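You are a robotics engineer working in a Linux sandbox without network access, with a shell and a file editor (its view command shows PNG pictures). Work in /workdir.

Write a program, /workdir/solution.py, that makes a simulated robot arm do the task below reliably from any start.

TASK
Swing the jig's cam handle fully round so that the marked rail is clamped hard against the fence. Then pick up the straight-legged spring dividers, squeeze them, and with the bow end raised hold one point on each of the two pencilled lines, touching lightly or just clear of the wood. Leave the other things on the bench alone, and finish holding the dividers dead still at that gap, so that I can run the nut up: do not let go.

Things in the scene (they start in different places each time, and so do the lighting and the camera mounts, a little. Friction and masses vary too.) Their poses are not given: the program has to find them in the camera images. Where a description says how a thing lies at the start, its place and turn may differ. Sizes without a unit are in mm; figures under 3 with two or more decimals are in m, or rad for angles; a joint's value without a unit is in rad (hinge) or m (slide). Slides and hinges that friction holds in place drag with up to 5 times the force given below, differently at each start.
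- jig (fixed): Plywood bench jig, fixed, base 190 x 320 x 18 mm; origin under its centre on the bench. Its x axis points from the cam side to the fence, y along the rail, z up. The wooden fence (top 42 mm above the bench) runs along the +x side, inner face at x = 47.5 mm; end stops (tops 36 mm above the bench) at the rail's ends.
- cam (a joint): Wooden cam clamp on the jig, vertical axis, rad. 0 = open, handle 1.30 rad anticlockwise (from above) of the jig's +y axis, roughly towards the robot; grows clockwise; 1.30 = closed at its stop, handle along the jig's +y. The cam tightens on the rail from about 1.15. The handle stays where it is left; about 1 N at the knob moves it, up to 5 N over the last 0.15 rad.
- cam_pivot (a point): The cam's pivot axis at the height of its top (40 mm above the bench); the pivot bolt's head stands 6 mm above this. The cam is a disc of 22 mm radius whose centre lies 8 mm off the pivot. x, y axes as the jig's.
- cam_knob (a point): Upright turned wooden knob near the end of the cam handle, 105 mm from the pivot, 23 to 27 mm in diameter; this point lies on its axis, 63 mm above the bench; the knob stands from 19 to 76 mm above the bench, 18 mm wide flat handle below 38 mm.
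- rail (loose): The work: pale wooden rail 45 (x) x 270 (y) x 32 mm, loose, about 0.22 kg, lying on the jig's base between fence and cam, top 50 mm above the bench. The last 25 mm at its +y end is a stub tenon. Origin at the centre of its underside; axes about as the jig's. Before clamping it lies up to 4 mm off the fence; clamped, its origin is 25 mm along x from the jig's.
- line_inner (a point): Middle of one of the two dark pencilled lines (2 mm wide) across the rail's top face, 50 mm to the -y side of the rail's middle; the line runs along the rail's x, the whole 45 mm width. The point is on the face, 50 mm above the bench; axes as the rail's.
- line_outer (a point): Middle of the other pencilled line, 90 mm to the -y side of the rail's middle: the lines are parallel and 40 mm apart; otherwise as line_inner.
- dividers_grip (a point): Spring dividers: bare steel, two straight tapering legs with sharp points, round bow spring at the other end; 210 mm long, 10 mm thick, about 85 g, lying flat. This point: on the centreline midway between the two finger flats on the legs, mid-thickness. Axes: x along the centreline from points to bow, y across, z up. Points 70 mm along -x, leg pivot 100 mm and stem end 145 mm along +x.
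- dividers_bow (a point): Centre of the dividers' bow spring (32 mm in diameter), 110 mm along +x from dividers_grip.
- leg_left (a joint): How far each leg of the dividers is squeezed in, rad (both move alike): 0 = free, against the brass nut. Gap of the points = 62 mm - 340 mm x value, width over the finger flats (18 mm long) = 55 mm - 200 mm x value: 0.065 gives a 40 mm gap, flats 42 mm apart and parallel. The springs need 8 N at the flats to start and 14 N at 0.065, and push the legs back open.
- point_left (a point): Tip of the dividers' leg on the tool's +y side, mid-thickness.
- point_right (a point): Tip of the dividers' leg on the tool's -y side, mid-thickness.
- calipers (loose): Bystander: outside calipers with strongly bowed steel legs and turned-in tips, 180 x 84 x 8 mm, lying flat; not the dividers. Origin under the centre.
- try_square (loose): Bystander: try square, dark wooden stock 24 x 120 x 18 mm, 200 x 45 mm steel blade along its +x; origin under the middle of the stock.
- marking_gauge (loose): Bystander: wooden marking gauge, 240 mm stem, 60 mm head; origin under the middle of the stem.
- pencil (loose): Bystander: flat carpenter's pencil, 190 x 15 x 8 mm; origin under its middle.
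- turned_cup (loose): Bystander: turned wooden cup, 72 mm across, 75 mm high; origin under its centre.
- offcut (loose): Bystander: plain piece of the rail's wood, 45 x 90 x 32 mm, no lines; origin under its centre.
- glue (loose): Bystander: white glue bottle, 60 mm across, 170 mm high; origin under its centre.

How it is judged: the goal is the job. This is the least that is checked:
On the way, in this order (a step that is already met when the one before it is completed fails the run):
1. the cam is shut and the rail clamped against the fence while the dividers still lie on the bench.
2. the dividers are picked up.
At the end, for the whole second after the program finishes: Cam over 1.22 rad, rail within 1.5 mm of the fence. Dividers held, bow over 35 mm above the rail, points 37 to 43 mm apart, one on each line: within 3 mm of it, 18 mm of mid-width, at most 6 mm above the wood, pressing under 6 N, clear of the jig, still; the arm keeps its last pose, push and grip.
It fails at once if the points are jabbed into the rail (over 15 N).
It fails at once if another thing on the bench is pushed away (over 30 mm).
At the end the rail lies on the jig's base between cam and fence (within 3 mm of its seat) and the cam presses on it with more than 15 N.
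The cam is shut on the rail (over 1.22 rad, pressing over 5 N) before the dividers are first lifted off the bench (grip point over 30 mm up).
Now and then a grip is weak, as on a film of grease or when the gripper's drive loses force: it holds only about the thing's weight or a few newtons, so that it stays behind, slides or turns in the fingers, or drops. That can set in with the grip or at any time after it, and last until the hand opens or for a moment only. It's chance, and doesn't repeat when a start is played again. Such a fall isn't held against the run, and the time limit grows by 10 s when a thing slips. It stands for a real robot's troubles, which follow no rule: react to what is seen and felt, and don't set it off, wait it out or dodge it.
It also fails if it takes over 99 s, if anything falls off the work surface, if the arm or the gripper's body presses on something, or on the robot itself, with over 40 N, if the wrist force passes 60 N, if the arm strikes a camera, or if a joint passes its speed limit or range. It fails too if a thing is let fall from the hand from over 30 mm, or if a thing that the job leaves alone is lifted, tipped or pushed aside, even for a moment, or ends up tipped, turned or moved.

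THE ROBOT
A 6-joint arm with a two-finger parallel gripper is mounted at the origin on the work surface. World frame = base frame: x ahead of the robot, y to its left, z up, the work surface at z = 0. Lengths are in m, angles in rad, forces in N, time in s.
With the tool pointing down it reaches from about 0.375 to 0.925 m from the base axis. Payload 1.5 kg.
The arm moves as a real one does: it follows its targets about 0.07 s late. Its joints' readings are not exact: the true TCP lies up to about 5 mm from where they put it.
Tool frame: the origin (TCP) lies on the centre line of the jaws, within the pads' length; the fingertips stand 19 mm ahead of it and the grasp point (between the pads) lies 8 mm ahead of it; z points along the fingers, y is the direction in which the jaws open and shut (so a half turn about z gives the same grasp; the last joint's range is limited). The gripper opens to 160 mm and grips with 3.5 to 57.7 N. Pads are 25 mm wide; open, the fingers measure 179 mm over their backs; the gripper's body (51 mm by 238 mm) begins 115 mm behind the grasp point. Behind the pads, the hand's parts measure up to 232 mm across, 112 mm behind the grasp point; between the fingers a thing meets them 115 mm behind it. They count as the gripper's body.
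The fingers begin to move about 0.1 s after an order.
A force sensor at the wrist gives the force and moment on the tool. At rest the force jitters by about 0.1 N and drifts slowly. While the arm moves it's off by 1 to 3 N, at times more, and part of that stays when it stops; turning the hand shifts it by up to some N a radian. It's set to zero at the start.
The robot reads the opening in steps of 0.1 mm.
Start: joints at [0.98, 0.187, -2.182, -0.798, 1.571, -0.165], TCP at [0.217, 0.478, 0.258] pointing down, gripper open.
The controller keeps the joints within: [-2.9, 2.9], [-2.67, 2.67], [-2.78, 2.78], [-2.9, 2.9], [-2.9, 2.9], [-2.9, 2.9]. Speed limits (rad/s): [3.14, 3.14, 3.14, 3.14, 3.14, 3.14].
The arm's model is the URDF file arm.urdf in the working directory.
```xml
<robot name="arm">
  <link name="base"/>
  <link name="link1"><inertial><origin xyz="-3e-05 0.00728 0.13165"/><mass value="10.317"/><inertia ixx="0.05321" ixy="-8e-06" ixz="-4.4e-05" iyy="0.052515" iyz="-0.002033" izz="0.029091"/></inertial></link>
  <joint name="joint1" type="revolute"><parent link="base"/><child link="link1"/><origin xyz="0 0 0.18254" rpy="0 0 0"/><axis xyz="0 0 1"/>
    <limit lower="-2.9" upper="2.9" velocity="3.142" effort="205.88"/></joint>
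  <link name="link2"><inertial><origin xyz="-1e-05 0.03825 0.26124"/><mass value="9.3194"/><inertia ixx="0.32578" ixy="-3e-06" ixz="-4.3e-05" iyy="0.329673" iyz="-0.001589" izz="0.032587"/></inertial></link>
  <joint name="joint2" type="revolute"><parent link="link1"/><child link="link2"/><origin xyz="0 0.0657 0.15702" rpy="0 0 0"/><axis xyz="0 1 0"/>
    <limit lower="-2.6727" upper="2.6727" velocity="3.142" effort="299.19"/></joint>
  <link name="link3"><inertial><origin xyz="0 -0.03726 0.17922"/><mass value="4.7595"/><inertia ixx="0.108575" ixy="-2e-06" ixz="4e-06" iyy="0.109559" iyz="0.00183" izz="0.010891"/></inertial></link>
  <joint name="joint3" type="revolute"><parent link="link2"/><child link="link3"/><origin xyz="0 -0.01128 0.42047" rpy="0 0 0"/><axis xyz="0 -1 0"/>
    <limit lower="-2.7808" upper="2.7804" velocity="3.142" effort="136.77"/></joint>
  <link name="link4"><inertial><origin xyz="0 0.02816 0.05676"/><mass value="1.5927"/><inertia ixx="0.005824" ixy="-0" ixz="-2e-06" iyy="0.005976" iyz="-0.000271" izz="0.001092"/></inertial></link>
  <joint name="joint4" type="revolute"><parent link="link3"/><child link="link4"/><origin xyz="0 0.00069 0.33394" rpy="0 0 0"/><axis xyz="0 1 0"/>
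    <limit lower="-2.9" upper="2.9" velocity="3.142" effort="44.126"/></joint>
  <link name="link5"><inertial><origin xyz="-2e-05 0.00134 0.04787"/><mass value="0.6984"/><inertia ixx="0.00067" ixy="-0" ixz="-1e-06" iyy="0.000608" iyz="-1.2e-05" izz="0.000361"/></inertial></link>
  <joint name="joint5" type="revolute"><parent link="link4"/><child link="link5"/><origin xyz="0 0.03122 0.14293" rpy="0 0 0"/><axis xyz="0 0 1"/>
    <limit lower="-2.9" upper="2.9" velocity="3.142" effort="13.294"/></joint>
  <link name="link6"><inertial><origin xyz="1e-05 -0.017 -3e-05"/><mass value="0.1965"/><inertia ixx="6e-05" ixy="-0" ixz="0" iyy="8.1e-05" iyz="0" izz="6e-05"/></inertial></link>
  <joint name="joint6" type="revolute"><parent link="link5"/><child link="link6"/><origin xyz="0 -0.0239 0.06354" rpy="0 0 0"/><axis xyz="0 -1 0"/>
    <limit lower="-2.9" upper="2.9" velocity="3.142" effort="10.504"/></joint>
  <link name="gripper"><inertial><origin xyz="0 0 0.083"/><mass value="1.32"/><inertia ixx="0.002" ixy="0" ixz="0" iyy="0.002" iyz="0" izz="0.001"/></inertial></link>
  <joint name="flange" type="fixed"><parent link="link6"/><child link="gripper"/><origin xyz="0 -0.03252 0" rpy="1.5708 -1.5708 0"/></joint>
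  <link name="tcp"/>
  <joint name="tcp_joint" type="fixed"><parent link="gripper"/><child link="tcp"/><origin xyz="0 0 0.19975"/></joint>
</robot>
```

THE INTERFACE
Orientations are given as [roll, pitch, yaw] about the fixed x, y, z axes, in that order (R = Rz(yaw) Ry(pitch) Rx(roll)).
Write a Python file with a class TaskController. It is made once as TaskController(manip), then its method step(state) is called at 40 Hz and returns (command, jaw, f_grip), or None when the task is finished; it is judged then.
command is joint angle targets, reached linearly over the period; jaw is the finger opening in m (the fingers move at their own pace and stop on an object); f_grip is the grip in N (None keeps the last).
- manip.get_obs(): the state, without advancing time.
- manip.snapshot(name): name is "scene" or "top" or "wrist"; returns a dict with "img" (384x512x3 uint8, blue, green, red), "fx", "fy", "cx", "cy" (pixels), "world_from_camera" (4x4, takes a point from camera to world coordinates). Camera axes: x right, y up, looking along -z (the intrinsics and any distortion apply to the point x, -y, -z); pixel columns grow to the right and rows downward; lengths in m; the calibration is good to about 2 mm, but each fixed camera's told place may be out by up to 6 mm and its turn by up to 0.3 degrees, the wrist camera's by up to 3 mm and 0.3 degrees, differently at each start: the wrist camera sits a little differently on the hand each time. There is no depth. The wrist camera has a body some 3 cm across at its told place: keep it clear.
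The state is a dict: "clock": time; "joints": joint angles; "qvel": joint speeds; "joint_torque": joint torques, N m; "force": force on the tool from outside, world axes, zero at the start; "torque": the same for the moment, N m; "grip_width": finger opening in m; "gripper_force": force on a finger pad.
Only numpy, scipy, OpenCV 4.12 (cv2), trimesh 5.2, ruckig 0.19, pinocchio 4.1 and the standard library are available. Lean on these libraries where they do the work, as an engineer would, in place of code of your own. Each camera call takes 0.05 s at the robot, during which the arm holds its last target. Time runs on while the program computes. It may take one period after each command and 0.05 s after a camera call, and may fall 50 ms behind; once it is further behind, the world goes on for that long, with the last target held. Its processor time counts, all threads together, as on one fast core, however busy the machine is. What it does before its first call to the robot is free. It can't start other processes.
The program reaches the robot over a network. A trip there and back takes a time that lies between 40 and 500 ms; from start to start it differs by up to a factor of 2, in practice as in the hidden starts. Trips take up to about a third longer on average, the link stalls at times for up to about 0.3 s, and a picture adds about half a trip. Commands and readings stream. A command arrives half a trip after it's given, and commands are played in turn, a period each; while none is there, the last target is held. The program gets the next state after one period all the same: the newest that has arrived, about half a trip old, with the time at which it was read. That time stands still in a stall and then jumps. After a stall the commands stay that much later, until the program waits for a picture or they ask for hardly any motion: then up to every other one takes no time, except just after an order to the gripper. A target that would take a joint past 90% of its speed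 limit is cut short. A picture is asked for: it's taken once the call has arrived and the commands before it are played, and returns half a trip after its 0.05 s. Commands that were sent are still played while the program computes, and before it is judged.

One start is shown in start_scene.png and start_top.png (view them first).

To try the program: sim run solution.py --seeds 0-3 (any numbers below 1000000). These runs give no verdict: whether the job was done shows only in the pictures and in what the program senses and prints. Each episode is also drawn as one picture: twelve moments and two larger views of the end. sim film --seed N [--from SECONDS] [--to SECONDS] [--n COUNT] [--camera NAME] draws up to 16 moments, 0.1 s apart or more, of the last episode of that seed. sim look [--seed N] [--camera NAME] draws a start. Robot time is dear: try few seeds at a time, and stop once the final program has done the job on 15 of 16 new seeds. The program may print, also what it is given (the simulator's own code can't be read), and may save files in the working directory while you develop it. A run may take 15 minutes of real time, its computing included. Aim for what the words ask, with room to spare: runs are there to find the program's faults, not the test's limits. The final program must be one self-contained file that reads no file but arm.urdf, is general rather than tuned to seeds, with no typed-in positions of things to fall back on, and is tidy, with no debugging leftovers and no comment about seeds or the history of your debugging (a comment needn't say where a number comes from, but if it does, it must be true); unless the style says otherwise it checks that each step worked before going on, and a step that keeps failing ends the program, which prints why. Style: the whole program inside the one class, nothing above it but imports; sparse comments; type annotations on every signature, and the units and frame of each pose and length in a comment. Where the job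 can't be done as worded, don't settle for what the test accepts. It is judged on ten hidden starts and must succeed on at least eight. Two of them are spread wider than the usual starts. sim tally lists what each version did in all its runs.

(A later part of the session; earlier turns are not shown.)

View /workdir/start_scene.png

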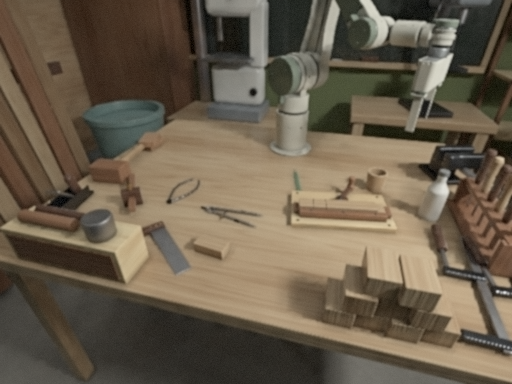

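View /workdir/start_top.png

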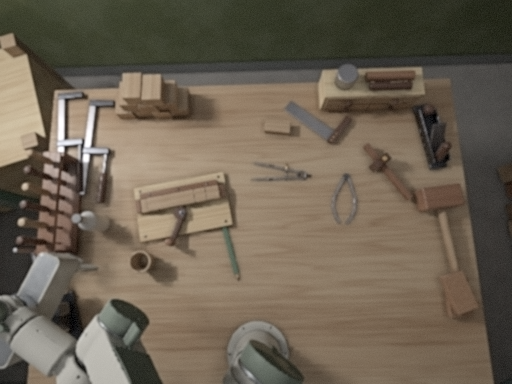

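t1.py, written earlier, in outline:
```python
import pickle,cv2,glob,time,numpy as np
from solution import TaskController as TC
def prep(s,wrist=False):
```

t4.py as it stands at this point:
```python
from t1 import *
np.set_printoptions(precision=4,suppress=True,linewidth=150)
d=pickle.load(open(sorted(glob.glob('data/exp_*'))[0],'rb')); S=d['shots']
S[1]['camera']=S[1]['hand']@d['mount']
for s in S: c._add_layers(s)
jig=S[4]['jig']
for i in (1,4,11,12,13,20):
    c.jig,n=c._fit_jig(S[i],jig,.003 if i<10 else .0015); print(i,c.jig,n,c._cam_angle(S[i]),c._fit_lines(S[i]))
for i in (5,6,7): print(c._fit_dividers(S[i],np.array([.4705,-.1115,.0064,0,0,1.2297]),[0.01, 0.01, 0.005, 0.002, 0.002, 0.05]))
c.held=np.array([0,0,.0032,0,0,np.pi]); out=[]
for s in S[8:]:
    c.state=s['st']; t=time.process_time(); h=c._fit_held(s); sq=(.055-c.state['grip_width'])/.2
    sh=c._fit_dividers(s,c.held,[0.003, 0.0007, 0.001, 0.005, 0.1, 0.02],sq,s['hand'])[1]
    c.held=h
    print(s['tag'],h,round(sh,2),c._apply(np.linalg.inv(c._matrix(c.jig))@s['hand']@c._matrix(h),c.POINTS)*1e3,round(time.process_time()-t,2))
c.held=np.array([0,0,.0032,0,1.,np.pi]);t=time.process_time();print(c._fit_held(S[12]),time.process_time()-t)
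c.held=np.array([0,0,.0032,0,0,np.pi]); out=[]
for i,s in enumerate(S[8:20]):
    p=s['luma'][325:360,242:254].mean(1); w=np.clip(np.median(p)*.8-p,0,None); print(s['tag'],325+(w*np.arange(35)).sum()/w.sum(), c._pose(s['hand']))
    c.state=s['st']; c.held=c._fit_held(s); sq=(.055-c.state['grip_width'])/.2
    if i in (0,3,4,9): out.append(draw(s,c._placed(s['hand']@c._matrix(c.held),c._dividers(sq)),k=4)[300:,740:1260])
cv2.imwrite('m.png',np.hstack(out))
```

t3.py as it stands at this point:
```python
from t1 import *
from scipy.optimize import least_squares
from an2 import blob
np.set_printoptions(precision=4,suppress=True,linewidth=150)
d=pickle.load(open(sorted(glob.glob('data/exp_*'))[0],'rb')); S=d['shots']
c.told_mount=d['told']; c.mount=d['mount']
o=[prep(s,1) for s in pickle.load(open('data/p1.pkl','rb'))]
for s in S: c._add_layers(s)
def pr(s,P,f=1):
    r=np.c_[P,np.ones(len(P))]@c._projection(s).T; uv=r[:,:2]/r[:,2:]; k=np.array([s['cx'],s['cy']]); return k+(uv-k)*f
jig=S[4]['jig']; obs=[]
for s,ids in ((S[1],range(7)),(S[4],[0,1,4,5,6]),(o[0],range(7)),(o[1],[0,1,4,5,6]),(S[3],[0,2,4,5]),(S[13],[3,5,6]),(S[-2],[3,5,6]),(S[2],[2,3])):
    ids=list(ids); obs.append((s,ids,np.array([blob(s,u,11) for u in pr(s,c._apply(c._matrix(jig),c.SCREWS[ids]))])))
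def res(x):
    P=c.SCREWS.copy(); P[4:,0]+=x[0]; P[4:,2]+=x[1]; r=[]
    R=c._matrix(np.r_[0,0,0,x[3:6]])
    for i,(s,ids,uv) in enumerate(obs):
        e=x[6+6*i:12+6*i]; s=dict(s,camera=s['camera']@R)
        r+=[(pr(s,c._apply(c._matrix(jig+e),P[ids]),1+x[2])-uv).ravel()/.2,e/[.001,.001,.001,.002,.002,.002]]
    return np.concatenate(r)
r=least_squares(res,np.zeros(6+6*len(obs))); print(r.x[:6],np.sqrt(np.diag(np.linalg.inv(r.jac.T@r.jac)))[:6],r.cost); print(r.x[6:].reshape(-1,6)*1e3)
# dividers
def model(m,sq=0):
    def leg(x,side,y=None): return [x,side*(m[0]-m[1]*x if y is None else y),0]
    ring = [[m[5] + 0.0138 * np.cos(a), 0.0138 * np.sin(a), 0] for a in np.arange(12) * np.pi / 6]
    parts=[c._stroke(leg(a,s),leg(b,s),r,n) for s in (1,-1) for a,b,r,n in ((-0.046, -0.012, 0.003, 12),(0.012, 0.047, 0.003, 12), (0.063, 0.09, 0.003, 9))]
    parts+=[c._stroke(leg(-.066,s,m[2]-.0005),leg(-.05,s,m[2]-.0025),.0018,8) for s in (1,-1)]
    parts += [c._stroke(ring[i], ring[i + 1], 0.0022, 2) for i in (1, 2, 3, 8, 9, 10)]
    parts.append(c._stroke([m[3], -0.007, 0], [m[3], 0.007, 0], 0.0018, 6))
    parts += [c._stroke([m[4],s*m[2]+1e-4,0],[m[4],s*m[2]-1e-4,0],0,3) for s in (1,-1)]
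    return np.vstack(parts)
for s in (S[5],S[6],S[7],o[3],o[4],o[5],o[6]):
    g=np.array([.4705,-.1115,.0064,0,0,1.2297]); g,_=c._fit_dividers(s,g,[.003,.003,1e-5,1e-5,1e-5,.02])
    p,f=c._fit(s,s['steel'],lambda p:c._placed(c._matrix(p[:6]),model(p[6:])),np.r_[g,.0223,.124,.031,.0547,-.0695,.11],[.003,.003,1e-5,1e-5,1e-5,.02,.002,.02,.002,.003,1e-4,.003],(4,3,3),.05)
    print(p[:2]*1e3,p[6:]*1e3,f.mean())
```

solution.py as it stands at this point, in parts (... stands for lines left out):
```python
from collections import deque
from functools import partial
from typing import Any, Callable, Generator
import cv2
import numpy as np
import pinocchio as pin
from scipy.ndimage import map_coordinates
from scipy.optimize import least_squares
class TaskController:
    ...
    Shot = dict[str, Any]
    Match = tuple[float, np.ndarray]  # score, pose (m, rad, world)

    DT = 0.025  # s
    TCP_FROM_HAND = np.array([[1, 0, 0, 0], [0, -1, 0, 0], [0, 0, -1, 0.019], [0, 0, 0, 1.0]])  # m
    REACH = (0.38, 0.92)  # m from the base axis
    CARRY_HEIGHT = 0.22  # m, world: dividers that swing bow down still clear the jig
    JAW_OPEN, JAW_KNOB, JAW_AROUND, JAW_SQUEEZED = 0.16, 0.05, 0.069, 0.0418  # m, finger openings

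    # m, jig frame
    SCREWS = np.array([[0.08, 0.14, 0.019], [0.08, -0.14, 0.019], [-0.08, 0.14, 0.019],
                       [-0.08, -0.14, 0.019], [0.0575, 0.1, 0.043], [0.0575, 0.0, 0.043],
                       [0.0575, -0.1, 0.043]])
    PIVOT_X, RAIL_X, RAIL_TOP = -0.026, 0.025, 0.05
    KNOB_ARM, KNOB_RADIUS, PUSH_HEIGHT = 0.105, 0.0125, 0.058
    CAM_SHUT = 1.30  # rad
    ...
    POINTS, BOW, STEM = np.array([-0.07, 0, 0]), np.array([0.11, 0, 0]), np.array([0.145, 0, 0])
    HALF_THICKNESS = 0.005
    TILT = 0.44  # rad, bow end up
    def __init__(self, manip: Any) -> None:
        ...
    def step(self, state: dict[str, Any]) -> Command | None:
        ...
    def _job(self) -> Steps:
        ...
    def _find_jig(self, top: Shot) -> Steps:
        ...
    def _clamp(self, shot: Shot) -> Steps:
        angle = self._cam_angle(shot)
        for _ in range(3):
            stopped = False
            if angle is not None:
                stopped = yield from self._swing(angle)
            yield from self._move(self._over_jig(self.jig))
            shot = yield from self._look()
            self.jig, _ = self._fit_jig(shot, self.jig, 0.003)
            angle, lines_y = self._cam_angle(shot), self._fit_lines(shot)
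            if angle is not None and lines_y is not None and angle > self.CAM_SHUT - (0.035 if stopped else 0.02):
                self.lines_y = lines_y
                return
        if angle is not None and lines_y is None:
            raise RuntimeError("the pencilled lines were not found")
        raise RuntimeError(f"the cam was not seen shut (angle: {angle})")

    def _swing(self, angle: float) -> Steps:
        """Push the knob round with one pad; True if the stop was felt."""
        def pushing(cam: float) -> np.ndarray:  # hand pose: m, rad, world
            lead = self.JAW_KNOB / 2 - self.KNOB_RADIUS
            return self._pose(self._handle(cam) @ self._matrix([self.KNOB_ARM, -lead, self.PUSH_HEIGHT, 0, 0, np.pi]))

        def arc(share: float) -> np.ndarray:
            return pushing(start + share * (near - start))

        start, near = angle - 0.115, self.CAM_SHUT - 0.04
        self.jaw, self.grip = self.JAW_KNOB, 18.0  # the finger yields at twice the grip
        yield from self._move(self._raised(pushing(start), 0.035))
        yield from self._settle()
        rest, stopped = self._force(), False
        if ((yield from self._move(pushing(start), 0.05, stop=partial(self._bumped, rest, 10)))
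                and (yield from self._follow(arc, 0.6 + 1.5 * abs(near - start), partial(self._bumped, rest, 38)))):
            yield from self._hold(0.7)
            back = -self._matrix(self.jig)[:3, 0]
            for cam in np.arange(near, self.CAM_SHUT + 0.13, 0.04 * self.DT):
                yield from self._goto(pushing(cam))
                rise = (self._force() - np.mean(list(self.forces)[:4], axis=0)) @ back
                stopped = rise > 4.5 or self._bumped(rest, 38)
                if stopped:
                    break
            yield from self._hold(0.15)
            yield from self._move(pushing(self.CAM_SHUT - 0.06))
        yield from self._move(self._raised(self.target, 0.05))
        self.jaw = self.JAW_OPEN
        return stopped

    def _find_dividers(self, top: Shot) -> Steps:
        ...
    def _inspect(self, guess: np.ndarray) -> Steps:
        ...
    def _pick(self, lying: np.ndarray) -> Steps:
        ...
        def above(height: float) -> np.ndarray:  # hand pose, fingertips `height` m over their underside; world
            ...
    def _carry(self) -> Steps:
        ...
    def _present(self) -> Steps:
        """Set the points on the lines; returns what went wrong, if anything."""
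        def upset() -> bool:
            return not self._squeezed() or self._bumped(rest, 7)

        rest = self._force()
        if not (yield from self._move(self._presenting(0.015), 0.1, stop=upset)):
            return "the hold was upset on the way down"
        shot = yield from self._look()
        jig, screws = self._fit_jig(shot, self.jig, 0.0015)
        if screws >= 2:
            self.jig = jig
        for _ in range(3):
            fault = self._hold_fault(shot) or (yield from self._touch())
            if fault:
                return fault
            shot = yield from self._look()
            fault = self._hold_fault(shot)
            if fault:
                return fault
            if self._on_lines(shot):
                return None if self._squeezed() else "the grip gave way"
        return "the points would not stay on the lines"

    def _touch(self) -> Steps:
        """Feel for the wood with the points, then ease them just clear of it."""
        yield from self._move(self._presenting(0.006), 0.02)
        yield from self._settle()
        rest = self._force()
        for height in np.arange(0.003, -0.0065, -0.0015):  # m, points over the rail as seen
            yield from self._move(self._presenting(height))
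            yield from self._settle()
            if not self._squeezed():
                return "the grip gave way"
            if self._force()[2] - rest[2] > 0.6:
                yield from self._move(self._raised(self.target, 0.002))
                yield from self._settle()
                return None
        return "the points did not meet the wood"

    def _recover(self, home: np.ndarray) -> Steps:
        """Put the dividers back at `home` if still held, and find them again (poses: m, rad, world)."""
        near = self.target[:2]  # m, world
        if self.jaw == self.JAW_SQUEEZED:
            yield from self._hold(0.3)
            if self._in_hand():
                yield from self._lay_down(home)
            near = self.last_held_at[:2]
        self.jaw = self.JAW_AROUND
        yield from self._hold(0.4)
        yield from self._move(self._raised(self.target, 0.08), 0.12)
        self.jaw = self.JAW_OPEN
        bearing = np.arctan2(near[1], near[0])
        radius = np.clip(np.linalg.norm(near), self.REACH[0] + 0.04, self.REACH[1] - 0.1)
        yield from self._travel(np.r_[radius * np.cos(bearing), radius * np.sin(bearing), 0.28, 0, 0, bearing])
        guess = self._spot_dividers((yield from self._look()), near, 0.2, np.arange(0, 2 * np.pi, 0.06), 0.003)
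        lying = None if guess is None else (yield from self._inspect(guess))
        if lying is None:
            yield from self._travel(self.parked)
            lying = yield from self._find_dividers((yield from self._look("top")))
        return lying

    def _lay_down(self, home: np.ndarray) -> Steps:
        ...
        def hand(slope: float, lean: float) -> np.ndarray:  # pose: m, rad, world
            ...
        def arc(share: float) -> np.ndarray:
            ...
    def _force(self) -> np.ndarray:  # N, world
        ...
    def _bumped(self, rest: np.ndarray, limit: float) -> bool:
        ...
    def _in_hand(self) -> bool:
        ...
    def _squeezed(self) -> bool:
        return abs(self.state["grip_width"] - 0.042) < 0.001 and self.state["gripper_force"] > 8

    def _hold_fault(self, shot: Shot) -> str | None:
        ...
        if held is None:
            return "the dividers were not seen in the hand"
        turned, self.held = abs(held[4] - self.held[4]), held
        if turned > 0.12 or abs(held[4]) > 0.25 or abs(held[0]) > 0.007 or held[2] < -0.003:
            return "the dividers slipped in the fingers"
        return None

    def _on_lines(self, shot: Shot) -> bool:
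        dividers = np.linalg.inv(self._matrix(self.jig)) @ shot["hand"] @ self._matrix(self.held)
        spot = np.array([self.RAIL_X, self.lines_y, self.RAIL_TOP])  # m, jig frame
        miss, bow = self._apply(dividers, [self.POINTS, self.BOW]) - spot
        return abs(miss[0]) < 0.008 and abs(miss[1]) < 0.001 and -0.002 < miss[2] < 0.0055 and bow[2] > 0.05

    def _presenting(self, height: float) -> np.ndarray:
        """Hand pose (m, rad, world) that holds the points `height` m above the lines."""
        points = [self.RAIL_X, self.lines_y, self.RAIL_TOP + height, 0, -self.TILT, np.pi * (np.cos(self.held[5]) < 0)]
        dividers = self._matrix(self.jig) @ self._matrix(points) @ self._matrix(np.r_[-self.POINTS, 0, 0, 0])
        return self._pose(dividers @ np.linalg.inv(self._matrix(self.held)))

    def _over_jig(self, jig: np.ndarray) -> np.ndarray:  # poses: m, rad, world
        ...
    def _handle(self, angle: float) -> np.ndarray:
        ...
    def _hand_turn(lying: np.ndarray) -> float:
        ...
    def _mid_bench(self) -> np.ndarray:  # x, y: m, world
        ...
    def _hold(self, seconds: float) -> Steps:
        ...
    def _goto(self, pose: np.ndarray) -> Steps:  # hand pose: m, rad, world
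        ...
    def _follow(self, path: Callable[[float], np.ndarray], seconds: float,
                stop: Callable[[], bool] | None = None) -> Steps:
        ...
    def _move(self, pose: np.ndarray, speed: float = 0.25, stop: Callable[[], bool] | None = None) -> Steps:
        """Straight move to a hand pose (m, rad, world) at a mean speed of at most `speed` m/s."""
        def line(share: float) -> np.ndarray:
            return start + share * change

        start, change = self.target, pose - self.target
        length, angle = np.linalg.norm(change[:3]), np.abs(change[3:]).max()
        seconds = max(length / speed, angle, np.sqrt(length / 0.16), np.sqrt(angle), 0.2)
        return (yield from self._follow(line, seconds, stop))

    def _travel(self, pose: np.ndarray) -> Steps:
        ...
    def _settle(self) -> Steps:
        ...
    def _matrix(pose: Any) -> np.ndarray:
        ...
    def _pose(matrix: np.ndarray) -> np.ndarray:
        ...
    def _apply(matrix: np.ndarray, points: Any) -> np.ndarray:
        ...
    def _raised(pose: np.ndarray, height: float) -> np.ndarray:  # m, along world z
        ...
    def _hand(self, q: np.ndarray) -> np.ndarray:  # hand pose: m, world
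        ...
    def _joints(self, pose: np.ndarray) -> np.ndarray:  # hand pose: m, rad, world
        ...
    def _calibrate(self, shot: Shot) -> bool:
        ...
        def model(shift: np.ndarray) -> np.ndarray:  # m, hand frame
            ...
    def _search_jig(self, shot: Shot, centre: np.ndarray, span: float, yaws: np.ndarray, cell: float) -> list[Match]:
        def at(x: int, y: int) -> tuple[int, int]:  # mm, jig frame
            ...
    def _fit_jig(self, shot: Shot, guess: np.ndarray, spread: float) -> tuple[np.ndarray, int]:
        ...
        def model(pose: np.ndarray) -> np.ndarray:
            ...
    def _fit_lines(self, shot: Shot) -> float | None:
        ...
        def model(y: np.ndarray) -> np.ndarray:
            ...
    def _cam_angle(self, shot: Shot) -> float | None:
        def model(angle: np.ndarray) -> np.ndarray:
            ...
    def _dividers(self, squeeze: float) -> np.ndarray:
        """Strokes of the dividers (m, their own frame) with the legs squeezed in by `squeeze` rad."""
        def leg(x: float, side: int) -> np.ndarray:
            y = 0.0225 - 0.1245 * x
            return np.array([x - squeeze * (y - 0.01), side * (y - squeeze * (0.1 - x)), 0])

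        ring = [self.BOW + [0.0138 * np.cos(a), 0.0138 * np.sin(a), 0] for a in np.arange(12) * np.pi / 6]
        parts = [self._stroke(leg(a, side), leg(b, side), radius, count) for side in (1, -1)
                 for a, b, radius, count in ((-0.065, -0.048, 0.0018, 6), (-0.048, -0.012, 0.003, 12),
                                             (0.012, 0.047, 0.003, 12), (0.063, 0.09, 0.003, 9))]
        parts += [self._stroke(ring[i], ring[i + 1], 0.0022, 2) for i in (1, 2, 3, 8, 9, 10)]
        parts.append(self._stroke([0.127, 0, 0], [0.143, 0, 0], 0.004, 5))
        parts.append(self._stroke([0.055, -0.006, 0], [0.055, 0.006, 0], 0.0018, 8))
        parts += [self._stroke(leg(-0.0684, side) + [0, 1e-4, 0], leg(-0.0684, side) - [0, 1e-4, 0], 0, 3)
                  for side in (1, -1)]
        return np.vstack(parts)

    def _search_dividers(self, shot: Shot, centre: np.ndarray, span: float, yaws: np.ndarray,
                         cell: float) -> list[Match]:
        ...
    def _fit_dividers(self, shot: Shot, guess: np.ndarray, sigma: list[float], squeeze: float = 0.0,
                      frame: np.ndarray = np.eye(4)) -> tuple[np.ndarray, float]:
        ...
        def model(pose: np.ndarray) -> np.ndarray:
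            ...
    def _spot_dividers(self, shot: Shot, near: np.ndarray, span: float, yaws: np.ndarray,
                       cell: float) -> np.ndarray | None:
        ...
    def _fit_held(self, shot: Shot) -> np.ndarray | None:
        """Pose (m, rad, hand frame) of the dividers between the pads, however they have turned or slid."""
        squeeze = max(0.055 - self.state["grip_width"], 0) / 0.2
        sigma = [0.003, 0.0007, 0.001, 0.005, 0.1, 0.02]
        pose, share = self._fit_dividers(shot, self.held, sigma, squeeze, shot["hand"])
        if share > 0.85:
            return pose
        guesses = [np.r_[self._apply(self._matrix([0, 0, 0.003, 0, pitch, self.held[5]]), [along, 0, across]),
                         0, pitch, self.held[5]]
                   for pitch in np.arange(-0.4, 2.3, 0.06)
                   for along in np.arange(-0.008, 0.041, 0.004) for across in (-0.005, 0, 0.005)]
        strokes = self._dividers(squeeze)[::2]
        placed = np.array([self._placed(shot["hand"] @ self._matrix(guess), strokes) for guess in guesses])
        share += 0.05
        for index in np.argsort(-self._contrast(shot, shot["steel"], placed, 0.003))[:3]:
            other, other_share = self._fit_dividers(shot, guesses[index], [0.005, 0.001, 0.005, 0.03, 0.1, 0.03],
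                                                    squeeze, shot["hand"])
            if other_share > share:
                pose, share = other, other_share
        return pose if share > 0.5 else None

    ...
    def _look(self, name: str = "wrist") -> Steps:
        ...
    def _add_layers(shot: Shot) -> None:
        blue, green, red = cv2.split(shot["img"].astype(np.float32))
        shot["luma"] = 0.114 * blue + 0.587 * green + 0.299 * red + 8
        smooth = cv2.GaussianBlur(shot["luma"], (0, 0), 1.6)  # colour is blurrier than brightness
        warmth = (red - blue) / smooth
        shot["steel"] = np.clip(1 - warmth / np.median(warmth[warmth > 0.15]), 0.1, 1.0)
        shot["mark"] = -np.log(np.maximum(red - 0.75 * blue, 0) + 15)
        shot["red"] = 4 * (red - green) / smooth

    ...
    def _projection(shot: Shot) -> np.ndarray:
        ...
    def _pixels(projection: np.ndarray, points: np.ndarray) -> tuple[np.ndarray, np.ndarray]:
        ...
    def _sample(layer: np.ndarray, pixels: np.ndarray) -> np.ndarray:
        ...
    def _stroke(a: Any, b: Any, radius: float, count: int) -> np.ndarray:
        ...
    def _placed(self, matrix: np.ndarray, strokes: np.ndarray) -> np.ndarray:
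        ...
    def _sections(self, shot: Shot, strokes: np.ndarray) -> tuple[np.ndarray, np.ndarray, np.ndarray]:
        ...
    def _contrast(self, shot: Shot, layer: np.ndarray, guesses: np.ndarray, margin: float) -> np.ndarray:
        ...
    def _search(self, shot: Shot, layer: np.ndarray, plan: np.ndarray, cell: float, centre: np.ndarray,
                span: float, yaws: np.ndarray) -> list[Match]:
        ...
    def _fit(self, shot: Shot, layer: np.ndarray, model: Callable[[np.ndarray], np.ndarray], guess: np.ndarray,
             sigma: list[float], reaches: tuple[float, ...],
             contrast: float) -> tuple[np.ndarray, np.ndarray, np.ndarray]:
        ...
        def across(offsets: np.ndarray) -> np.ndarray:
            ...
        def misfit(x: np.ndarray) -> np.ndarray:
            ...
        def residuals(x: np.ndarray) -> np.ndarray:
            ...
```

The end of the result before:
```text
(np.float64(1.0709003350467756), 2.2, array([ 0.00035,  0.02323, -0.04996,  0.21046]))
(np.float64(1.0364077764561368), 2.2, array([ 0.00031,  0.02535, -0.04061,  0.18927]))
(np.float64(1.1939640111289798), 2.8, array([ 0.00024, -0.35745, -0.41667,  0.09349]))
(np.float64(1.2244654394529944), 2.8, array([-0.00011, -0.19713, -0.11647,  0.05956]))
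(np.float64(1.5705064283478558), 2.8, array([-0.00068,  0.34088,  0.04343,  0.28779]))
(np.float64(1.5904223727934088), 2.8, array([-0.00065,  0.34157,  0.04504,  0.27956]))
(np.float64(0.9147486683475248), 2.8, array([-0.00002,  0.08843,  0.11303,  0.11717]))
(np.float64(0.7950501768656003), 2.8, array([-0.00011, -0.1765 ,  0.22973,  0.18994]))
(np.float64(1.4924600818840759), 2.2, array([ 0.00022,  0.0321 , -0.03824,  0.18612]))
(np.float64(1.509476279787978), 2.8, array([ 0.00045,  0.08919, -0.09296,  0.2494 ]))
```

```bash
cd /workdir; cat > t7.py <<'E'
from t1 import *
np.set_printoptions(precision=2,suppress=True,linewidth=200)
d=pickle.load(open(sorted(glob.glob('data/exp_*'))[0],'rb')); S=d['shots']
out=[]
for i in (11,19):
  s=S[i]; b,g,r=cv2.split(s['img'].astype(np.float32)); Y=.114*b+.587*g+.299*r+8
  print(Y[332:354,242:254].mean(1).round()); print((r-b)[332:354,242:254].mean(1).round())
  row=[]
  for sg in (1.6,2.2,3):
    w=(r-b)/cv2.GaussianBlur(Y,(0,0),sg); st=np.clip(1-w/np.median(w[w>.15]),-.3,1); row.append(st[70:,170:340])
  row.append(np.clip(1-(r-b)/np.median(r-b),-.3,1)[70:,170:340])
  out.append(np.hstack(row))
cv2.imwrite('m.png',cv2.resize(((np.vstack(out)+.3)*190).astype(np.uint8),None,fx=2.5,fy=2.5))
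E
python t7.py
```

View /workdir/m.png

```text
[151. 159. 165. 170. 171. 172. 169. 147. 103.  59.  44.  48.  54.  78. 134. 182. 200. 201. 197. 195. 194. 193.]
[57. 58. 59. 60. 59. 57. 52. 45. 35. 26. 18. 15. 17. 24. 34. 44. 52. 57. 60. 61. 61. 62.]
[124. 117.  97.  68.  49.  50.  59.  63.  73.  92. 107. 114. 117. 120. 126. 133. 140. 145. 147. 147. 148. 153.]
[43. 38. 32. 24. 17. 11. 10. 11. 17. 24. 31. 37. 42. 45. 47. 49. 51. 53. 55. 56. 57. 58.]
```

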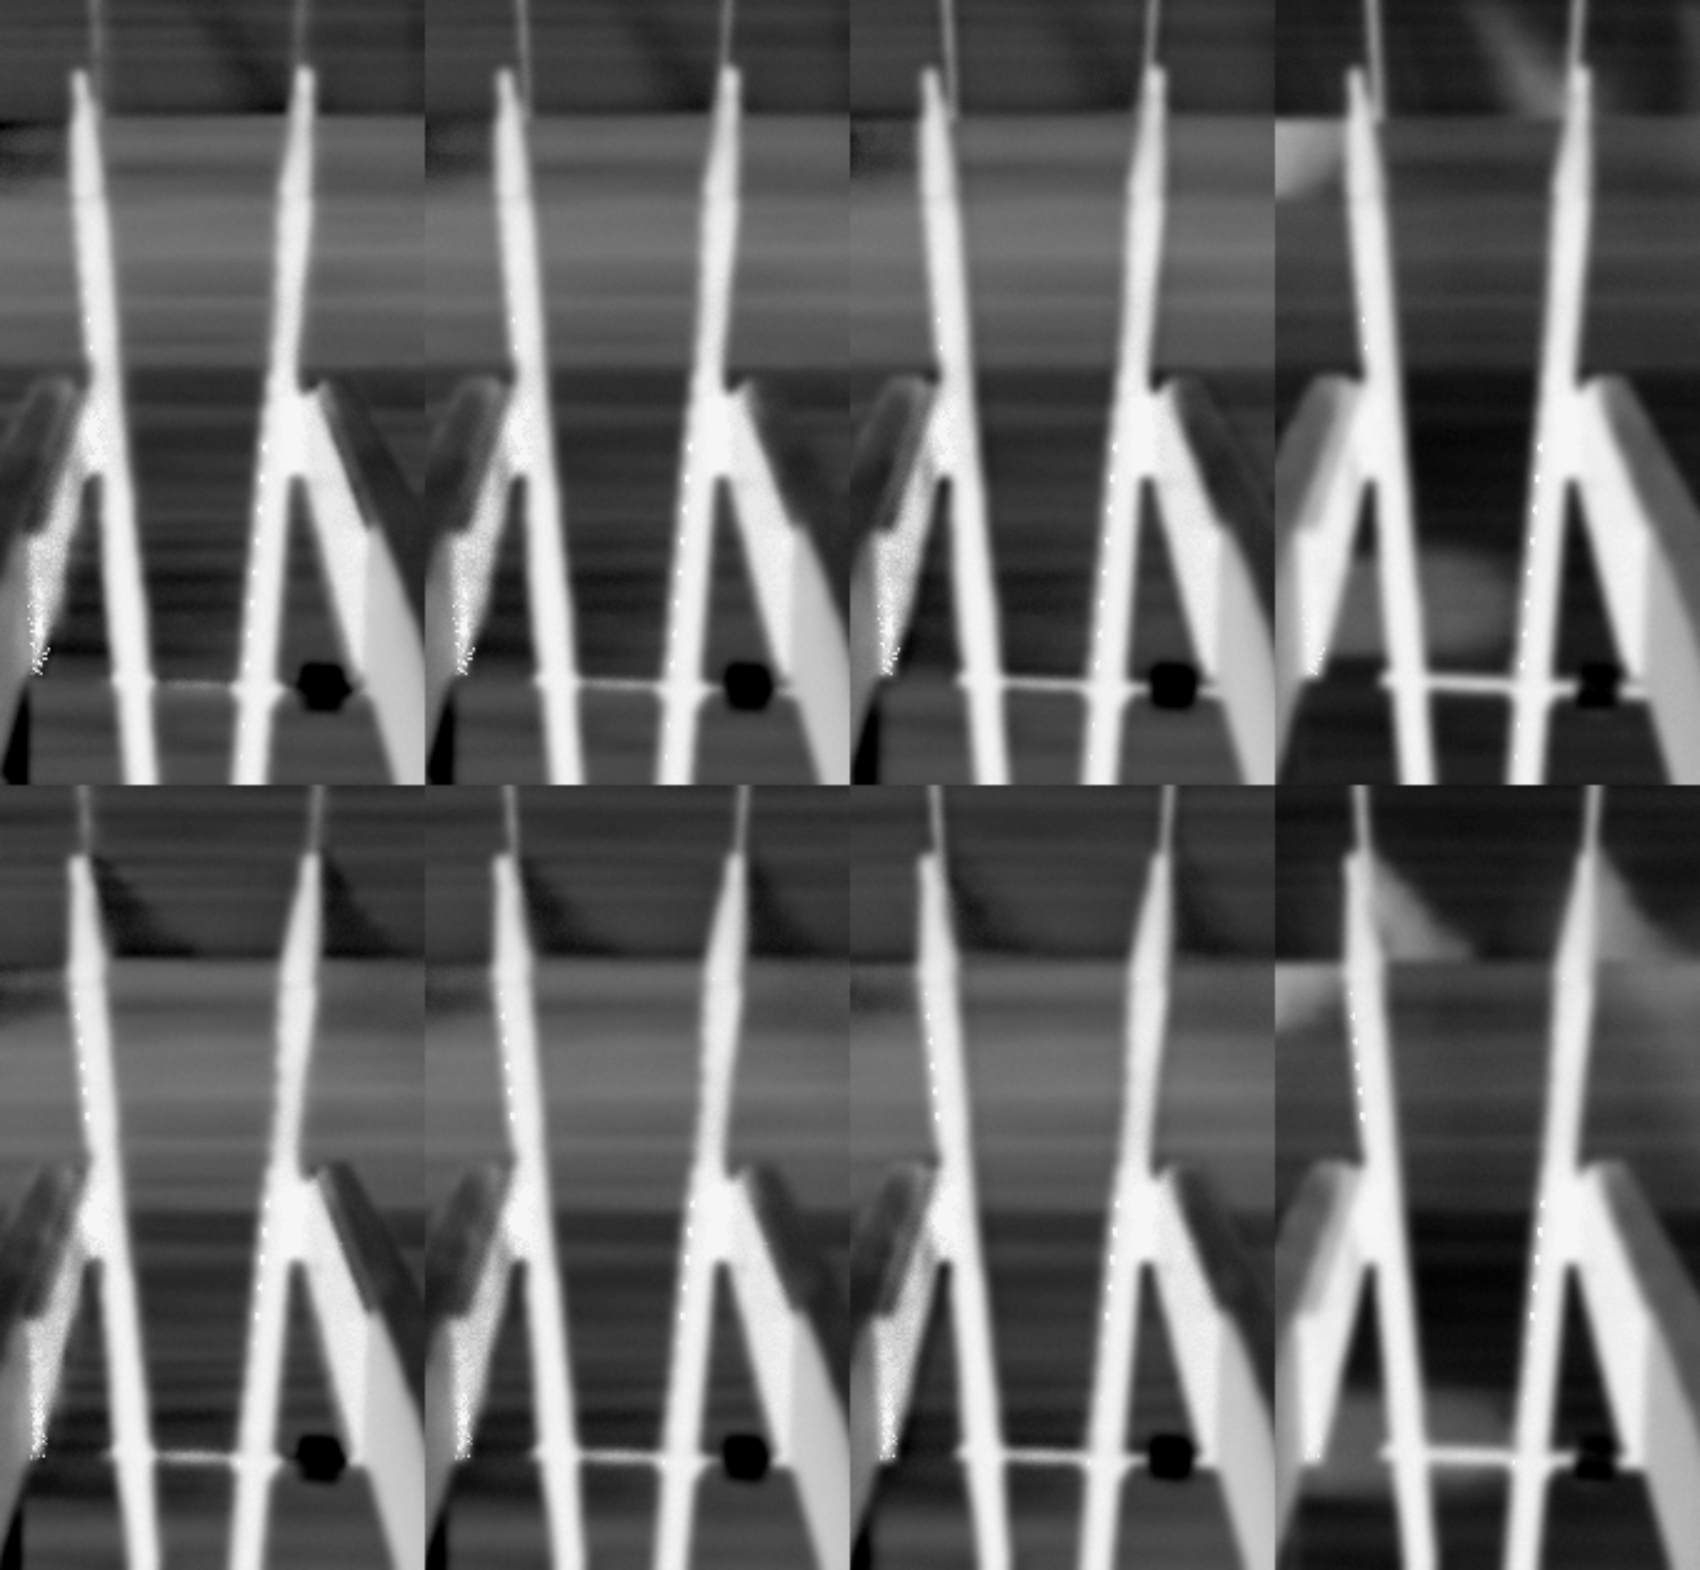

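```bash
cd /workdir; sed -i 's/cv2.GaussianBlur(shot\["luma"\], (0, 0), 1.6)/cv2.GaussianBlur(shot["luma"], (0, 0), 3)/' solution.py; sed -i 's/^    p,f=c._fit(/    p,f,_=c._fit(/; s/,-.0695,.11\],\[.003,.003,1e-5,1e-5,1e-5,.02,.002,.02,.002,.003,1e-4,.003\]/,-.0685,.11],[.003,.003,1e-5,1e-5,1e-5,.02,.002,.02,.002,.003,1e-4,.003]/' t3.py; python t3.py | tail -7; python t4.py | head -32
```

```text
[ 471.0606 -111.7291] [ 22.4844 124.6777  31.0674  54.6769 -68.4995 109.7663] 0.9716981132075472
[ 469.688  -113.0554] [ 22.708  124.0345  30.99    54.7057 -68.5    110.    ] 0.8867924528301887
[ 469.3513 -113.1644] [ 22.8199 123.9172  30.9669  54.6496 -68.4999 110.    ] 0.8113207547169812
[ 468.5059 -111.8853] [ 22.401  124.944   31.2172  54.603  -68.4987 109.2112] 1.0
[ 470.2054 -114.5439] [ 22.3435 124.2061  30.3799  54.6012 -68.4992 109.9323] 0.8490566037735849
[ 470.1166 -114.5379] [ 22.4124 125.0448  29.6784  54.7868 -68.5    110.4971] 0.7075471698113207
[ 469.0732 -111.9548] [ 22.5548 123.9604  31.0728  54.7922 -68.5002 110.1501] 0.9339622641509434
1 [ 0.5777  0.2964 -0.0001  0.0023 -0.0005  0.0022] 7 0.06576092618521177 -0.0684813361431067
4 [ 0.5777  0.2959 -0.0005  0.0023 -0.0006  0.0026] 5 1.2885755332748696 -0.06893198930276806
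11 [ 0.5776  0.2953  0.0001  0.0008 -0.0004  0.0017] 1 1.3192815730655283 -0.06924680426833901
12 [ 0.5768  0.2948 -0.0006  0.0015 -0.0014  0.0014] 3 1.3196129127190936 -0.06890329778891653
13 [ 0.5768  0.2948 -0.0006  0.0015 -0.0014  0.0017] 3 1.3225474611263714 -0.06881025988836041
20 [ 0.5768  0.2948 -0.0006  0.0015 -0.0015  0.0013] 3 1.3187907307296163 None
(array([ 0.471 , -0.1119,  0.0059,  0.    , -0.0002,  1.2298]), np.float64(1.0))
(array([ 0.4696, -0.1132,  0.0077,  0.    , -0.0005,  1.2297]), np.float64(0.9130434782608695))
(array([ 0.4693, -0.1133,  0.0084, -0.    , -0.0008,  1.229 ]), np.float64(0.8571428571428571))
close [0.0001 0.0002 0.004  0.     0.0075 3.1449] 1.0 [-130.4042 -472.8921    9.2713] 0.03
lift [0.0001 0.0001 0.004  0.0003 0.0134 3.1463] 1.0 [-130.7675 -472.6467   39.5143] 0.03
carry [0.0002 0.0005 0.0039 0.0005 0.0166 3.1443] 1.0 [ 25.8222 -67.5678 100.1121] 0.03
hover [0.0001 0.0005 0.0041 0.0008 0.0173 3.1442] 1.0 [ 26.3269 -67.1531  75.2928] 0.04
hover [0.0002 0.0005 0.0041 0.0015 0.057  3.144 ] 0.98 [ 27.1192 -67.242   59.6271] 0.04
tips [0.0002 0.0005 0.0041 0.0022 0.0585 3.1441] 0.98 [ 27.2435 -67.1906  60.3204] 0.03
tips [0.0001 0.0005 0.0041 0.003  0.0579 3.144 ] 0.98 [ 27.4818 -67.1037  59.8984] 0.04
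tips [0.0001 0.0005 0.0041 0.0035 0.0587 3.1439] 0.98 [ 27.2431 -67.1818  58.2985] 0.05
tips [0.0001 0.0005 0.0041 0.0043 0.0602 3.1436] 0.98 [ 27.2948 -67.2126  57.6176] 0.02
tips [0.0002 0.0005 0.0042 0.0045 0.0669 3.1436] 0.98 [ 27.7321 -67.1685  57.1124] 0.03
tips [0.0003 0.0005 0.0044 0.0045 0.0846 3.1435] 0.98 [ 28.0076 -67.2636  57.1735] 0.03
tips [0.0003 0.0005 0.0044 0.0044 0.0999 3.1432] 0.97 [ 28.6918 -67.2084  57.2954] 0.03
tips [0.0005 0.0005 0.0045 0.0054 0.1169 3.1429] 0.97 [ 28.875  -67.2982  57.37  ] 0.04
tips [0.0007 0.0005 0.0048 0.0051 0.1316 3.1426] 0.96 [ 29.8626 -67.2433  57.596 ] 0.04
tips [0.0005 0.0005 0.0046 0.005  0.1478 3.1428] 0.99 [ 29.6677 -67.3434  57.4924] 0.03
tips [0.0007 0.0005 0.0046 0.0044 0.1607 3.1428] 0.97 [ 30.3445 -67.2585  57.413 ] 0.04
tips [0.0006 0.0005 0.0047 0.0047 0.1782 3.1421] 0.96 [ 30.3755 -67.4046  57.5774] 0.04
tips [0.0007 0.0005 0.0048 0.0048 0.1925 3.1425] 0.95 [ 31.0201 -67.4033  57.6859] 0.04
tips [0.0007 0.0004 0.0048 0.0048 0.2089 3.1417] 0.96 [ 31.0638 -67.5561  57.7582] 0.04
tips [0.0007 0.0004 0.0048 0.0048 0.2263 3.1415] 0.97 [ 31.5053 -67.502   57.9281] 0.04
end [0.0006 0.0004 0.0046 0.0048 0.2154 3.1419] 0.95 [ 31.0173 -67.5347  61.2099] 0.05
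[0.0001 0.0005 0.0041 0.022  0.0594 3.1441] 0.23909165799999998
close 335.9690578786586 [ 0.4701 -0.1121  0.0032  0.0003 -0.0005 -1.9117]
```

```bash
cd /workdir; python - <<'E'
s=open('solution.py').read()
s=s.replace("y = 0.0225 - 0.1245 * x","y = 0.0226 - 0.1243 * x").replace("[0.055, -0.006, 0], [0.055, 0.006, 0]","[0.0547, -0.006, 0], [0.0547, 0.006, 0]").replace("0.0684","0.0685")
s=s.replace('squeeze = max(0.055 - self.state["grip_width"], 0) / 0.2','squeeze = max(0.055 - self.PAD_GIVE - self.state["grip_width"], 0) / 0.2')
s=s.replace("0.069, 0.0418  # m, finger openings","0.069, 0.0414  # m, finger openings\n    PAD_GIVE = 0.0003  # m, both pads together")
old=s[s.index("        for _ in range(3):\n            fault = self._hold_fault(shot) or"):s.index("    def _recover")]
new='''        for _ in range(3):
            fault = self._hold_fault(shot) or (yield from self._touch())
            if fault:
                return fault
            shot = yield from self._look()
            fault = self._hold_fault(shot)
            if fault:
                return fault
            touching = self._miss(shot, self.POINTS)
            yield from self._move(self._raised(self.target, 0.0013))
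            yield from self._settle()
            shot = yield from self._look()
            fault = self._hold_fault(shot)
            if fault:
                return fault
            miss, bow = self._miss(shot, self.POINTS), self._miss(shot, self.BOW)
            if abs(miss[0]) < 0.008 and abs(miss[1]) < 0.001 and miss[2] - touching[2] < 0.0025 and bow[2] > 0.05:
                return None
        return "the points would not stay on the lines"

    def _touch(self) -> Steps:
        """Lower the points in small steps until the wood is felt; returns what went wrong, if anything."""
        yield from self._move(self._presenting(0.01), 0.012)
        yield from self._settle()
        rest = self._force()
        for height in np.arange(0.008, -0.0055, -0.0015):  # m, points over the rail as seen
            yield from self._move(self._presenting(height))
            yield from self._settle()
            if not self._squeezed():
                return "the grip gave way"
            if self._force()[2] - rest[2] > 0.6:
                return None
        return "the points did not meet the wood"

'''
s=s.replace(old,new)
old=s[s.index("    def _on_lines"):s.index("    def _presenting")]
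new='''    def _miss(self, shot: Shot, point: np.ndarray) -> np.ndarray:
        """Offset (m, jig axes) of a point of the held dividers from the spot midway between the lines."""
        dividers = np.linalg.inv(self._matrix(self.jig)) @ shot["hand"] @ self._matrix(self.held)
        return self._apply(dividers, point) - [self.RAIL_X, self.lines_y, self.RAIL_TOP]

'''
s=s.replace(old,new)
s=s.replace("self._presenting(0.015), 0.1,","self._presenting(0.016), 0.09,").replace("pushing(start), 0.05, stop","pushing(start), 0.035, stop").replace("np.sqrt(length / 0.16), np.sqrt(angle), 0.2)","np.sqrt(length / 0.12), np.sqrt(angle), 0.3)")
s=s.replace('abs(self.state["grip_width"] - 0.042) < 0.001','abs(self.state["grip_width"] + self.PAD_GIVE - 0.042) < 0.001')
open('solution.py','w').write(s)
E
python t4.py | sed -n 7,22p
cat > dev_tail.py <<'E'

Base=TaskController
import pickle,time,sys
class TaskController(Base):
    def __init__(s,m):
        super().__init__(m); s.log=[]; s.shots=[]; s.t0=None; s.done=False
        np.set_printoptions(precision=2,suppress=True,linewidth=150)
    def where(s):
        g=s.plan; n=[]
        while g is not None and hasattr(g,'gi_code'): n.append(g.gi_code.co_name); g=g.gi_yieldfrom
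        return '/'.join(x[1:] for x in n[1:3])
    def p(s,*a): print('%.1f'%s.state['clock'],*a)
    def step(s,st):
        try: r=super().step(st)
        except Exception:
            import traceback; print(traceback.format_exc()); r=None
        tag=s.where(); s.tag=tag
        if r is not None and WEAK and not s.done:
            if s.t0 is None and s._squeezed(): s.t0=st['clock']
            if s.t0 is not None and st['clock']>s.t0+WEAK[0]:
                if st['clock']>s.t0+WEAK[0]+WEAK[1] or r[1]>.05: s.done=True
                else: r=(r[0],WEAK[2] if len(WEAK)>2 else r[1],3.5)
        s.log.append(dict(st,tag=tag,target=s.target.copy(),jaw=s.jaw))
        if r is None:
            fn=f'data/run_{time.time_ns()}.pkl'; print(fn,'w %.1f f %.1f'%(st['grip_width']*1e3,st['gripper_force']))
            pickle.dump(dict(log=s.log,shots=s.shots,told=s.told_mount,mount=s.mount),open(fn,'wb'))
        return r
    def _look(s,name='wrist'):
        sh=yield from super()._look(name)
        s.shots.append(dict({k:v for k,v in sh.items() if k not in('steel','luma','red','mark')},tag=s.tag,st=s.state,jig=s.jig.copy(),held=s.held.copy())); return sh
    def _calibrate(s,sh):
        r=super()._calibrate(sh); s.p('cal',r,(s.mount-s.told_mount)[:3,3]*1e3); return r
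    def _search(s,sh,*a):
        r=super()._search(sh,*a)
        if 'hand' not in sh: s.p('search',[round(m[0],2) for m in r[:3]],r[0][1])
        return r
    def _fit_jig(s,*a):
        r=super()._fit_jig(*a); s.p('jig',r[0]*1e3,r[1]); return r
    def _cam_angle(s,*a):
        r=super()._cam_angle(*a); s.p('cam',r and round(r,3)); return r
    def _swing(s,*a):
        r=yield from super()._swing(*a); s.p('stopped',r); return r
    def _spot_dividers(s,*a):
        r=super()._spot_dividers(*a); s.p('spot',None if r is None else r*1e3); return r
    def _hold_fault(s,sh):
        r=super()._hold_fault(sh); s.p('held',s.held*1e3,'miss',s._miss(sh,s.POINTS)*1e3,'w %.1f'%(s.state['grip_width']*1e3),r or ''); return r
    def _lay_down(s,*a):
        s.p('lay down'); yield from super()._lay_down(*a); s.p('laid')
E
cat > dev.sh <<'E'
#!/bin/bash
(cat solution.py; echo "WEAK=${2:-None}"; cat dev_tail.py) > dev.py; sim run dev.py --seeds $1
E
chmod +x dev.sh; ./dev.sh 1-3
```

```text
(array([ 0.4712, -0.1115,  0.0046,  0.0001, -0.0003,  1.2299]), np.float64(1.0))
(array([ 0.4697, -0.1131,  0.0067,  0.    ,  0.0002,  1.2299]), np.float64(1.0))
(array([ 0.4693, -0.1133,  0.0076, -0.    , -0.0002,  1.2291]), np.float64(0.8928571428571429))
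close [-0.      0.0002  0.0023  0.0005 -0.0197  3.1451] 1.0 [-130.3427 -472.7549    5.5979] 0.03
lift [-0.0001  0.0001  0.0021  0.0011 -0.0191  3.1456] 1.0 [-130.7363 -472.4894   35.3496] 0.03
carry [ 0.0001  0.0005  0.0022  0.0016 -0.0124  3.1437] 1.0 [ 24.081  -67.5755  96.7347] 0.03
hover [-0.0002  0.0005  0.0022  0.0021 -0.0116  3.144 ] 1.0 [ 24.4096 -67.1551  71.8162] 0.03
hover [-0.0003  0.0005  0.0019  0.0027  0.0313  3.144 ] 0.98 [ 25.1222 -67.2327  56.1527] 0.03
tips [-0.0002  0.0005  0.0019  0.0033  0.0303  3.1439] 0.98 [ 25.2372 -67.1982  56.6719] 0.02
tips [-0.0001  0.0005  0.0019  0.0039  0.029   3.1439] 0.98 [ 25.5878 -67.0996  56.217 ] 0.02
tips [-0.0001  0.0005  0.0021  0.0043  0.0309  3.1436] 0.98 [ 25.4221 -67.2039  54.7654] 0.02
tips [-0.0002  0.0005  0.0021  0.0049  0.0321  3.1433] 0.98 [ 25.479  -67.2286  54.1229] 0.03
tips [-0.0001  0.0005  0.0022  0.0052  0.0384  3.1434] 0.98 [ 25.9119 -67.1717  53.557 ] 0.04
tips [-0.      0.0005  0.0025  0.0053  0.059   3.1435] 0.98 [ 26.2792 -67.2689  53.8639] 0.04
tips [-0.      0.0005  0.0024  0.0053  0.0745  3.1433] 0.97 [ 26.9243 -67.2099  53.9656] 0.03
tips [0.0001 0.0005 0.0025 0.006  0.0925 3.1427] 0.99 [ 27.1665 -67.3115  54.0612] 0.03
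seed 1: ran (34.16 s, 0.25 s of it while the program computed)
  peaks (forces smoothed over 0.04 s; joint_speed as a share of its limit): {'wrist_N': 20.49, 'joint_speed': 0.67}
  printed:
    0.6 search [0.5, 0.32, 0.3] [ 0.52  0.12  0.04  0.    0.   -0.04]
    3.3 cal True [-0.36 -2.03 -3.3 ]
    3.3 jig [529.14 105.88  -0.46   0.85  -0.66   1.67] 7
    3.3 cam 0.356
    12.0 stopped True
    14.0 jig [529.19 105.67  -0.4    1.6   -1.21   1.52] 7
    14.0 cam 1.258
    21.4 stopped True
    23.4 jig [529.19 105.66  -0.45   2.09  -1.61   1.54] 7
    23.4 cam 1.258
    30.8 stopped True
    32.7 jig [529.2  105.69  -0.37   2.44  -2.05   1.46] 7
    32.7 cam 1.183
    Stopped: the cam was not seen shut (angle: 1.1834586008818786).
    data/run_1799216305447930283.pkl w 160.0 f 0.0
seed 2: ran (38.14 s, 0.66 s of it while the program computed)
  peaks (forces smoothed over 0.04 s; joint_speed as a share of its limit): {'wrist_N': 18.41, 'joint_speed': 0.65}
  printed:
    0.7 search [0.72, 0.31, 0.26] [ 0.59  0.07  0.04  0.    0.   -0.16]
    3.6 cal True [ 0.48  0.38 -1.75]
    3.6 jig [ 588.76   70.06    0.3     0.35   -0.67 -185.62] 7
    3.6 cam 0.013
    12.8 stopped True
    14.8 jig [ 588.8    70.1     0.32    0.57   -1.13 -185.72] 7
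    14.8 cam 1.29
    14.8 search [0.76, 0.5, 0.46] [ 0.49 -0.41  0.01  0.    0.    3.9 ]
    18.9 spot [ 509.79 -385.1     8.13    0.06    0.61 3890.04]
    24.2 held [  -1.46    0.18    2.4     0.5   -13.7  3142.33] miss [  21.56 -336.19  -18.85] w 41.7 
    26.0 held [  -1.52    0.13    1.94    0.85  -15.19 3141.04] miss [  21.21 -335.83  169.77] w 41.7 
    28.3 held [  -1.88    0.28    2.13    1.26   -2.47 3145.14] miss [  5.25   0.63 171.96] w 41.7 
    30.2 jig [ 587.9    69.71    0.3     1.     -1.83 -185.1 ] 3
    30.2 held [  -1.7     0.36    2.49    1.56    4.48 3144.11] miss [ 1.44  0.49 16.65] w 41.7 
    35.5 held [  -1.54    0.31    3.      1.6    23.69 3145.04] miss [1.14 0.02 3.74] w 41.7 
    36.7 held [  -1.54    0.31    3.05    1.91   15.59 3144.94] miss [ 0.42 -0.15  4.24] w 41.7 
    Done: the rail is clamped and the dividers are held on the lines.
    data/run_1799216311738915077.pkl w 41.7 f 13.7
seed 3: ran (42.48 s, 0.64 s of it while the program computed)
  peaks (forces smoothed over 0.04 s; joint_speed as a share of its limit): {'wrist_N': 29.98, 'joint_speed': 0.65}
  printed:
    0.7 search [0.6, 0.33, 0.33] [0.61 0.2  0.04 0.   0.   0.02]
    3.5 cal True [-1.68 -0.   -4.18]
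    3.5 jig [612.8  205.49  -0.28   1.2   -0.39   1.29] 7
    3.5 cam None
    4.4 jig [612.83 205.54  -0.33   2.31  -0.75   1.3 ] 7
    4.4 cam None
    5.2 jig [612.83 205.54  -0.4    3.26  -1.15   1.26] 7
    5.2 cam -0.002
    14.4 stopped True
    16.4 jig [612.85 205.54  -0.42   3.99  -1.48   1.33] 7
    16.4 cam 1.291
    16.4 search [0.76, 0.47, 0.39] [ 0.53 -0.29  0.01  0.    0.    0.66]
    20.5 spot [ 500.04 -314.7     3.37    0.19    0.85  683.6 ]
    28.8 held [ 1.31  0.34  1.77 -0.72 21.24  1.36] miss [-192.15 -492.27  -16.15] w 41.7 
    30.6 held [ 1.22  0.36  1.47  0.59 26.38  1.54] miss [-192.64 -490.79  175.24] w 41.7 
    33.3 held [ 1.14  0.58  1.51  0.64 27.87  1.1 ] miss [ -6.13   0.56 173.57] w 41.7 
    35.2 jig [613.78 204.17  -0.92   4.16  -1.36   3.07] 2
    35.2 held [ 1.22  0.48  1.8  -1.16 30.93  1.76] miss [-0.13  1.27 17.86] w 41.7 
    39.8 held [ 1.34  0.52  0.63 -1.27  4.64  1.08] miss [1.53 0.09 0.88] w 41.7 
    41.0 held [ 1.36  0.52  0.17 -1.36 -4.52  1.06] miss [1.98 0.07 1.18] w 41.7 
    Done: the rail is clamped and the dividers are held on the lines.
    data/run_1799216318954794567.pkl w 41.7 f 13.7
seed 1 drawn, picture: /workdir/pics/film_7_1.png
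seed 2 drawn, picture: /workdir/pics/film_7_2.png
seed 3 drawn, picture: /workdir/pics/film_7_3.png
3 run
```

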